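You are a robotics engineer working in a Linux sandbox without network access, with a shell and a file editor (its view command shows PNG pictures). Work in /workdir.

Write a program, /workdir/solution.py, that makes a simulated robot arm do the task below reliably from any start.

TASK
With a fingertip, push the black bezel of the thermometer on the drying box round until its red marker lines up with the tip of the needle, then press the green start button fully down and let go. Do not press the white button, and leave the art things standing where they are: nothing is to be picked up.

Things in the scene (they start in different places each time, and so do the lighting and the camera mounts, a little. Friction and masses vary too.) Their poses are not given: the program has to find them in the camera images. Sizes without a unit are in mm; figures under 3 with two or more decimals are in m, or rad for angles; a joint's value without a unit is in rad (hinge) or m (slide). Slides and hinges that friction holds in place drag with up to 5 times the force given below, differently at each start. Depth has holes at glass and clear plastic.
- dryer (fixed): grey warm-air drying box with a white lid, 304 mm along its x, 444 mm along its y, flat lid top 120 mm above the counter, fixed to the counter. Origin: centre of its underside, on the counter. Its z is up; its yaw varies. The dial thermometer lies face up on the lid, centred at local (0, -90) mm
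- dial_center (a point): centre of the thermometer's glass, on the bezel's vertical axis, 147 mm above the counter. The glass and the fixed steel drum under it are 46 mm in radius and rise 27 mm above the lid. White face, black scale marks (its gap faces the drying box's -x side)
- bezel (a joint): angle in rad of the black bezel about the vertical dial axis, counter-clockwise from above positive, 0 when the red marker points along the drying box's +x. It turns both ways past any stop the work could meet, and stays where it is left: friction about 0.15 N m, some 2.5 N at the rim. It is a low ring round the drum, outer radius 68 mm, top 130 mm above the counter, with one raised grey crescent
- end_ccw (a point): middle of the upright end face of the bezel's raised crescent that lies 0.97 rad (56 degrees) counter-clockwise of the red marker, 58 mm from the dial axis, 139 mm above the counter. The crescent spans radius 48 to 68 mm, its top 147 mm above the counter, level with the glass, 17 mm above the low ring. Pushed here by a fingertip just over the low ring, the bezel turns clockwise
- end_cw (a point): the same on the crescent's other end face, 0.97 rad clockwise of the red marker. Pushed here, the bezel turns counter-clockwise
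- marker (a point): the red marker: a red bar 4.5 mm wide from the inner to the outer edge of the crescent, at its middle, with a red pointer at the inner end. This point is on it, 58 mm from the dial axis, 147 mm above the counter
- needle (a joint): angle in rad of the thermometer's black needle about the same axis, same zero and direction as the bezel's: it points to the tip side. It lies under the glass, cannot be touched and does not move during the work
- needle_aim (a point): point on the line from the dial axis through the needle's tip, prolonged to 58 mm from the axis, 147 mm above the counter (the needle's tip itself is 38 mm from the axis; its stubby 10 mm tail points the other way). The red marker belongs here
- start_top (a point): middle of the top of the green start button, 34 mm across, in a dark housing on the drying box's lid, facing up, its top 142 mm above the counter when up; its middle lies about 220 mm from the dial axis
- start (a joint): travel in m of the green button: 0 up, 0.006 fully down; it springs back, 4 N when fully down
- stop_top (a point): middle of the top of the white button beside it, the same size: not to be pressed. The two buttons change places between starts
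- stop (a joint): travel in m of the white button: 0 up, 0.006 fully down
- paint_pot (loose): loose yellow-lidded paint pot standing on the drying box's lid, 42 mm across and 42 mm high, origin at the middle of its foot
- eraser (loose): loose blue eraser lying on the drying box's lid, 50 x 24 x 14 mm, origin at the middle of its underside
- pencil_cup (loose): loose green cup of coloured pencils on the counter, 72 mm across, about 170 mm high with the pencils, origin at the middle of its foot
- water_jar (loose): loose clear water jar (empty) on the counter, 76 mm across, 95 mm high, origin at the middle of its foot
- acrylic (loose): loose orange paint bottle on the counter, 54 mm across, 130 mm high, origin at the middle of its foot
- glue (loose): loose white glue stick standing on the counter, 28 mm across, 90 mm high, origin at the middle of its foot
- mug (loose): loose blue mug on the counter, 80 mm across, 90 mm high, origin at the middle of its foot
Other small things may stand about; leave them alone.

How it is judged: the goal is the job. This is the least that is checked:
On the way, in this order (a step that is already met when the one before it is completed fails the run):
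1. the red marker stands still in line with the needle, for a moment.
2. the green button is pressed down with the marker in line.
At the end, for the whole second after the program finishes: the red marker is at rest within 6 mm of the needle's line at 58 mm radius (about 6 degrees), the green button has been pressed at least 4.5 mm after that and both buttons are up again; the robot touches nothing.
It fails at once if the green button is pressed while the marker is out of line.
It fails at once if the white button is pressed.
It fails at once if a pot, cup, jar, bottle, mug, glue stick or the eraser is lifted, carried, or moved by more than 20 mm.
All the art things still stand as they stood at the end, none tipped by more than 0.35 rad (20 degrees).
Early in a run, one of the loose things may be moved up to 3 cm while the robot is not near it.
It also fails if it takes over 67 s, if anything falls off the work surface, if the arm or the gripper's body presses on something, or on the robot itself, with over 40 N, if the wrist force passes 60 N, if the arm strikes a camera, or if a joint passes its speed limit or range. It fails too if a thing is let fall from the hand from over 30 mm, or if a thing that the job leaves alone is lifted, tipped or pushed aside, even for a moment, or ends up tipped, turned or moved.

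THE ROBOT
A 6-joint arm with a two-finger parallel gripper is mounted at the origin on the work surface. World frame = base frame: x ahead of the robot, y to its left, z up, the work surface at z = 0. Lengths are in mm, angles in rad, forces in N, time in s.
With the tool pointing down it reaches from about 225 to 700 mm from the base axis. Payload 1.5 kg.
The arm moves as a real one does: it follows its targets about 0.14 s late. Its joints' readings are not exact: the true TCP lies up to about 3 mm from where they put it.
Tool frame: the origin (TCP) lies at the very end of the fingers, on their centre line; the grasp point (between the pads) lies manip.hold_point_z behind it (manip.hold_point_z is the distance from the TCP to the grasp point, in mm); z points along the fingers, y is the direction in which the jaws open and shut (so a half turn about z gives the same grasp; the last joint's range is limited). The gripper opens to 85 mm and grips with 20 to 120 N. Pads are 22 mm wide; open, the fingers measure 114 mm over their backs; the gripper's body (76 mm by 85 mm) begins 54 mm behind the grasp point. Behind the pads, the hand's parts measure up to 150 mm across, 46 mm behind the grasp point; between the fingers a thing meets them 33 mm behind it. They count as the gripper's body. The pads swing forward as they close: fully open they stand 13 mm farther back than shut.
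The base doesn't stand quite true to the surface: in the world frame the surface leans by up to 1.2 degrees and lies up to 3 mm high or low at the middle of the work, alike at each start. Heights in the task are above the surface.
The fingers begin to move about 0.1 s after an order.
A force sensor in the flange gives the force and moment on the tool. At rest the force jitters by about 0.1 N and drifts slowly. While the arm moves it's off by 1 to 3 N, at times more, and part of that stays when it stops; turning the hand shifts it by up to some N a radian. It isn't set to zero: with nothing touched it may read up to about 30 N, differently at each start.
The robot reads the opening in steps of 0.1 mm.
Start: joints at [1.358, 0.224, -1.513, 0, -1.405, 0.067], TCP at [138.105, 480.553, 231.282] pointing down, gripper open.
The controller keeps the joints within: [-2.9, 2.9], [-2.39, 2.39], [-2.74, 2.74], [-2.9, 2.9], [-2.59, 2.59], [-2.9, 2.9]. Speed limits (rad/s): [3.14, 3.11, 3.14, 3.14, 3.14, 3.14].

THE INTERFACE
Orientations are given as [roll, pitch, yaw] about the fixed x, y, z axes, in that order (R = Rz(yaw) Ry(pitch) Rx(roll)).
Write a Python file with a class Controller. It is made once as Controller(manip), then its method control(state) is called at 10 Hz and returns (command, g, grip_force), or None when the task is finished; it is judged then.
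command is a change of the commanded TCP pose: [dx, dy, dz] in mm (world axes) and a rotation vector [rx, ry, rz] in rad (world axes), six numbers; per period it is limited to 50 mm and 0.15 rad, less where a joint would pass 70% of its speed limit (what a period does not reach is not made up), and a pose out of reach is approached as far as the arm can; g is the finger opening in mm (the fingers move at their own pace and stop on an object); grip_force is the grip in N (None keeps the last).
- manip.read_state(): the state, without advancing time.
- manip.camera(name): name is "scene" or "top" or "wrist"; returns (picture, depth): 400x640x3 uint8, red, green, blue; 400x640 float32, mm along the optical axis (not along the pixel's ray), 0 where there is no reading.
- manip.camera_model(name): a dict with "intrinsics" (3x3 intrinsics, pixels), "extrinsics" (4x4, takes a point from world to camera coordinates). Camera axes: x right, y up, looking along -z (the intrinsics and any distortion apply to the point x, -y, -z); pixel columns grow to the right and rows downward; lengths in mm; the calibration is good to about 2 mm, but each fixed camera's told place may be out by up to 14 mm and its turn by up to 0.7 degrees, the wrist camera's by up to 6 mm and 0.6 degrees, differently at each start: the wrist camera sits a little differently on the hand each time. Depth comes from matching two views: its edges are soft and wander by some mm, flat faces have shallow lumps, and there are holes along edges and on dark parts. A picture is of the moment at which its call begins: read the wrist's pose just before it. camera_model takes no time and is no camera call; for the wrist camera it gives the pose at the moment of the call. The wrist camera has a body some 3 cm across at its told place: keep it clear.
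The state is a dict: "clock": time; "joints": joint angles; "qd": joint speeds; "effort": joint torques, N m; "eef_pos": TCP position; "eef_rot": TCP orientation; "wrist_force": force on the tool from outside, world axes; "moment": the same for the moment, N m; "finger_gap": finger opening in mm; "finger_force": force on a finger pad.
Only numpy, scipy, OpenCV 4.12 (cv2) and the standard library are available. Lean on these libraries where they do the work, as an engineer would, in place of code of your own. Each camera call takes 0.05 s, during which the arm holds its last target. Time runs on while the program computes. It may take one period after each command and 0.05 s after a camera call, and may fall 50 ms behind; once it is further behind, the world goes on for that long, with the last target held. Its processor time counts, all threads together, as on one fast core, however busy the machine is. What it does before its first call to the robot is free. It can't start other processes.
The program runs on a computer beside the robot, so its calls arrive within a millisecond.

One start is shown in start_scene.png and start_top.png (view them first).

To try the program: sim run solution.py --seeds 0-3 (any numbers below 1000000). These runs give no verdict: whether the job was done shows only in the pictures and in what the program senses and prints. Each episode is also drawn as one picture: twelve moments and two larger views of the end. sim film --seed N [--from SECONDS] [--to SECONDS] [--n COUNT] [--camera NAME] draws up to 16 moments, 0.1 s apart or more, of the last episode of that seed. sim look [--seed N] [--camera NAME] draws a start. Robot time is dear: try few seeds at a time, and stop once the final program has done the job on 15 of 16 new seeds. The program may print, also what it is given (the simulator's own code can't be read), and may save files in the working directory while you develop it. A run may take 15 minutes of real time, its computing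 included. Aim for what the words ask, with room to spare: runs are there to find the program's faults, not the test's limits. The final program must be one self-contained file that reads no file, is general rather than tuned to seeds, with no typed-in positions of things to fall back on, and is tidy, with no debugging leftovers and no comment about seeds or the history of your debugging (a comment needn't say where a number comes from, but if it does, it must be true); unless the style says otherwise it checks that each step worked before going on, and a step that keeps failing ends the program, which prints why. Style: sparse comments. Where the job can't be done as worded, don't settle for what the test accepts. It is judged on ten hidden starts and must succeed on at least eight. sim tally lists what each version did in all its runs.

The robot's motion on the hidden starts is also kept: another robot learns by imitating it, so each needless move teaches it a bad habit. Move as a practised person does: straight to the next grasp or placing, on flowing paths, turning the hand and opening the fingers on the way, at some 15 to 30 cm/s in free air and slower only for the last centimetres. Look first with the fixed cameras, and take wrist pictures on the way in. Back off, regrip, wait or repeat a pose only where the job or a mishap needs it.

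View /workdir/start_scene.png

View /workdir/start_top.png

```bash
cd /workdir; ls -la; sim --help; sim run --help; sim look --help; nproc; python3 -V
```

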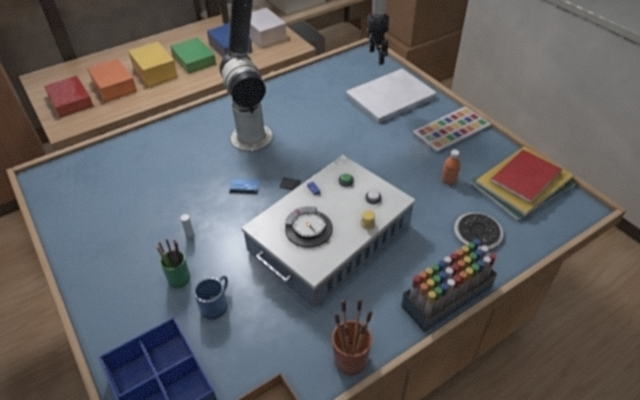

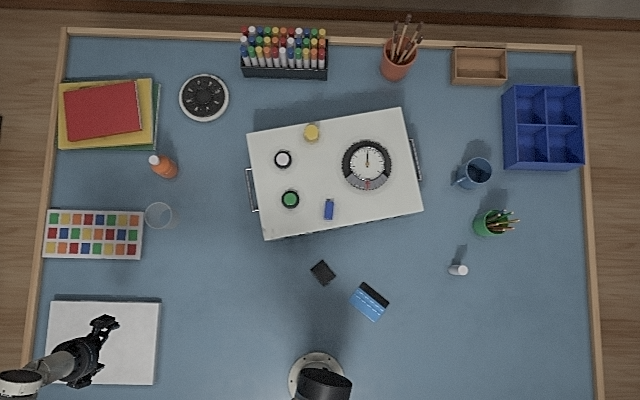

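```text
total 720
drwxr-xr-x  3 agent agent   4096 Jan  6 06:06 .
drwxr-xr-x 23 root  root    4096 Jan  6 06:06 ..
drwxr-xr-x  2 agent agent   4096 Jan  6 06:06 pics
-rw-r--r--  1 agent agent 345402 Jan  1  1970 start_scene.png
-rw-r--r--  1 agent agent 372756 Jan  1  1970 start_top.png
usage: sim [-h] {run,look,film,tally} ...

positional arguments:
  {run,look,film,tally}

options:
  -h, --help            show this help message and exit
usage: sim run [-h] [--seeds SEEDS] [--film] program

positional arguments:
  program

options:
  -h, --help     show this help message and exit
  --seeds SEEDS
  --film
usage: sim look [-h] [--seed SEED] [--camera CAMERA]

options:
  -h, --help       show this help message and exit
  --seed SEED
  --camera CAMERA
4
Python 3.13.15
```

```bash
cd /workdir; mkdir -p data; cat > grab.py <<'E'
import numpy as np, pickle, time, os
class Controller:
    def __init__(s, m):
        s.m=m
        d={'state':m.read_state(),'hp':m.hold_point_z}
        print([a for a in dir(m) if not a.startswith('_')], m.hold_point_z)
        for n in ('top','scene','wrist'):
            d[n]=(m.camera_model(n),)+tuple(m.camera(n))
        print(d['state']); 
        for n in ('top','scene','wrist'): print(d[n][0])
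        k=len(os.listdir('/workdir/data'))
        pickle.dump(d,open('/workdir/data/s%d.pkl'%k,'wb'))
    def control(s,st): return None
E
sim run grab.py --seeds 0-0; ls data pics
```

```text
seed 0: ran (1.45 s)
  peaks (forces smoothed over 0.04 s; joint_speed as a share of its limit): {'wrist_N': 0.02, 'joint_speed': 0.0}
  printed:
    ['Unreachable', 'camera', 'camera_model', 'hold_point_z', 'read_state'] 18.700000000000003
    {'clock': 0.0, 'joints': array([ 1.35760472e+00,  2.24353628e-01, -1.51387270e+00,  1.14902524e-04,
           -1.40460421e+00,  6.65945562e-02]), 'qd': array([ 0.00070101, -0.0003113 , -0.00135958, -0.00034254, -0.00081244,
           -0.00020207]), 'effort': array([-1.23632605e-01, -2.49564122e+01,  1.27276029e+01, -5.88525429e-01,
            2.19009750e-02,  1.43271971e-03]), 'eef_pos': array([138.01012636, 480.29326164, 230.71842356]), 'eef_rot': array([-3.14156198e+00,  1.24267611e-03,  1.29099110e+00]), 'wrist_force': array([  3.30312194,   6.04017181, -10.09761254]), 'moment': array([ 0.15447429, -0.1972643 , -0.06645492]), 'finger_force': 0.0, 'finger_gap': 85.37400000000001}
    {'intrinsics': array([[418.62319236,   0.        , 326.89946783],
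           [  0.        , 418.62319236, 203.40173155],
           [  0.        ,   0.        ,   1.        ]]), 'extrinsics': array([[-1.29562613e-02, -9.99832778e-01,  1.29054938e-02,
            -1.33510603e+01],
           [ 9.90527029e-01, -1.10689896e-02,  1.36871043e-01,
            -5.25800218e+02],
           [-1.36705304e-01,  1.45565774e-02,  9.90504804e-01,
            -1.18103511e+03],
           [ 0.00000000e+00,  0.00000000e+00,  0.00000000e+00,
             1.00000000e+00]])}
    {'intrinsics': array([[526.10114986,   0.        , 321.53694152],
           [  0.        , 526.10114986, 197.10334741],
           [  0.        ,   0.        ,   1.        ]]), 'extrinsics': array([[ 5.58021837e-01,  8.29782725e-01, -8.50045885e-03,
            -2.77471830e+02],
           [-5.95994238e-01,  4.07886757e-01,  6.91678583e-01,
             2.13044201e+02],
           [ 5.77410164e-01, -3.80905529e-01,  7.22155441e-01,
            -2.01736978e+03],
           [ 0.00000000e+00,  0.00000000e+00,  0.00000000e+00,
             1.00000000e+00]])}
    {'intrinsics': array([[438.89682266,   0.        , 321.65075551],
           [  0.        , 438.89682266, 194.5419891 ],
           [  0.        ,   0.        ,   1.        ]]), 'extrinsics': array([[ 9.61238135e-01, -2.75718898e-01,  5.80152234e-04,
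             2.22839684e+01],
           [ 2.61047058e-01,  9.09406454e-01, -3.23781306e-01,
            -4.32047558e+02],
           [ 8.87450307e-02,  3.11382386e-01,  9.46131772e-01,
            -5.42008151e+02],
           [ 0.00000000e+00,  0.00000000e+00,  0.00000000e+00,
             1.00000000e+00]])}
1 run
data:
s0.pkl

pics:
```

```bash
cd /workdir; sed -i '/print/d' grab.py; sed -i "/for n in ('top','scene','wrist'): *$/{n;b}" grab.py; cat grab.py; sim run grab.py --seeds 1-7; ls data pics; cat > v.py <<'E'
import pickle,cv2,numpy as np
D=[pickle.load(open(f'data/s{i}.pkl','rb')) for i in range(8)]
cv2.imwrite('a.png',np.vstack([np.hstack([D[i+j]['top'][1][:,:,::-1] for j in range(2)]) for i in range(0,8,2)]))
d=D[0]
def dm(z,a,b): return cv2.applyColorMap(np.clip((z-a)/(b-a)*255,0,255).astype(np.uint8),cv2.COLORMAP_TURBO)
cv2.imwrite('b.png',np.vstack([np.hstack([d['wrist'][1][:,:,::-1],dm(d['wrist'][2],50,500)]),np.hstack([dm(d['top'][2],1000,1350),dm(d['scene'][2],1300,2000)])]))
E
python3 v.py
```

```text
import numpy as np, pickle, time, os
class Controller:
    def __init__(s, m):
        s.m=m
        d={'state':m.read_state(),'hp':m.hold_point_z}
        for n in ('top','scene','wrist'):
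            d[n]=(m.camera_model(n),)+tuple(m.camera(n))
        k=len(os.listdir('/workdir/data'))
        pickle.dump(d,open('/workdir/data/s%d.pkl'%k,'wb'))
    def control(s,st): return None
seed 1: ran (1.45 s)
  peaks (forces smoothed over 0.04 s; joint_speed as a share of its limit): {'wrist_N': 0.02, 'joint_speed': 0.0}
seed 2: ran (1.45 s)
  peaks (forces smoothed over 0.04 s; joint_speed as a share of its limit): {'wrist_N': 0.02, 'joint_speed': 0.0}
seed 3: ran (1.45 s)
  peaks (forces smoothed over 0.04 s; joint_speed as a share of its limit): {'wrist_N': 0.02, 'joint_speed': 0.0}
seed 4: ran (1.45 s)
  peaks (forces smoothed over 0.04 s; joint_speed as a share of its limit): {'wrist_N': 0.02, 'joint_speed': 0.0}
seed 5: ran (1.45 s)
  peaks (forces smoothed over 0.04 s; joint_speed as a share of its limit): {'wrist_N': 0.02, 'joint_speed': 0.0}
seed 6: ran (1.45 s)
  peaks (forces smoothed over 0.04 s; joint_speed as a share of its limit): {'wrist_N': 0.02, 'joint_speed': 0.0}
seed 7: ran (1.45 s)
  peaks (forces smoothed over 0.04 s; joint_speed as a share of its limit): {'wrist_N': 0.02, 'joint_speed': 0.0}
7 run
data:
s0.pkl
s1.pkl
s2.pkl
s3.pkl
s4.pkl
s5.pkl
s6.pkl
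s7.pkl

pics:
```

View /workdir/a.png

View /workdir/b.png

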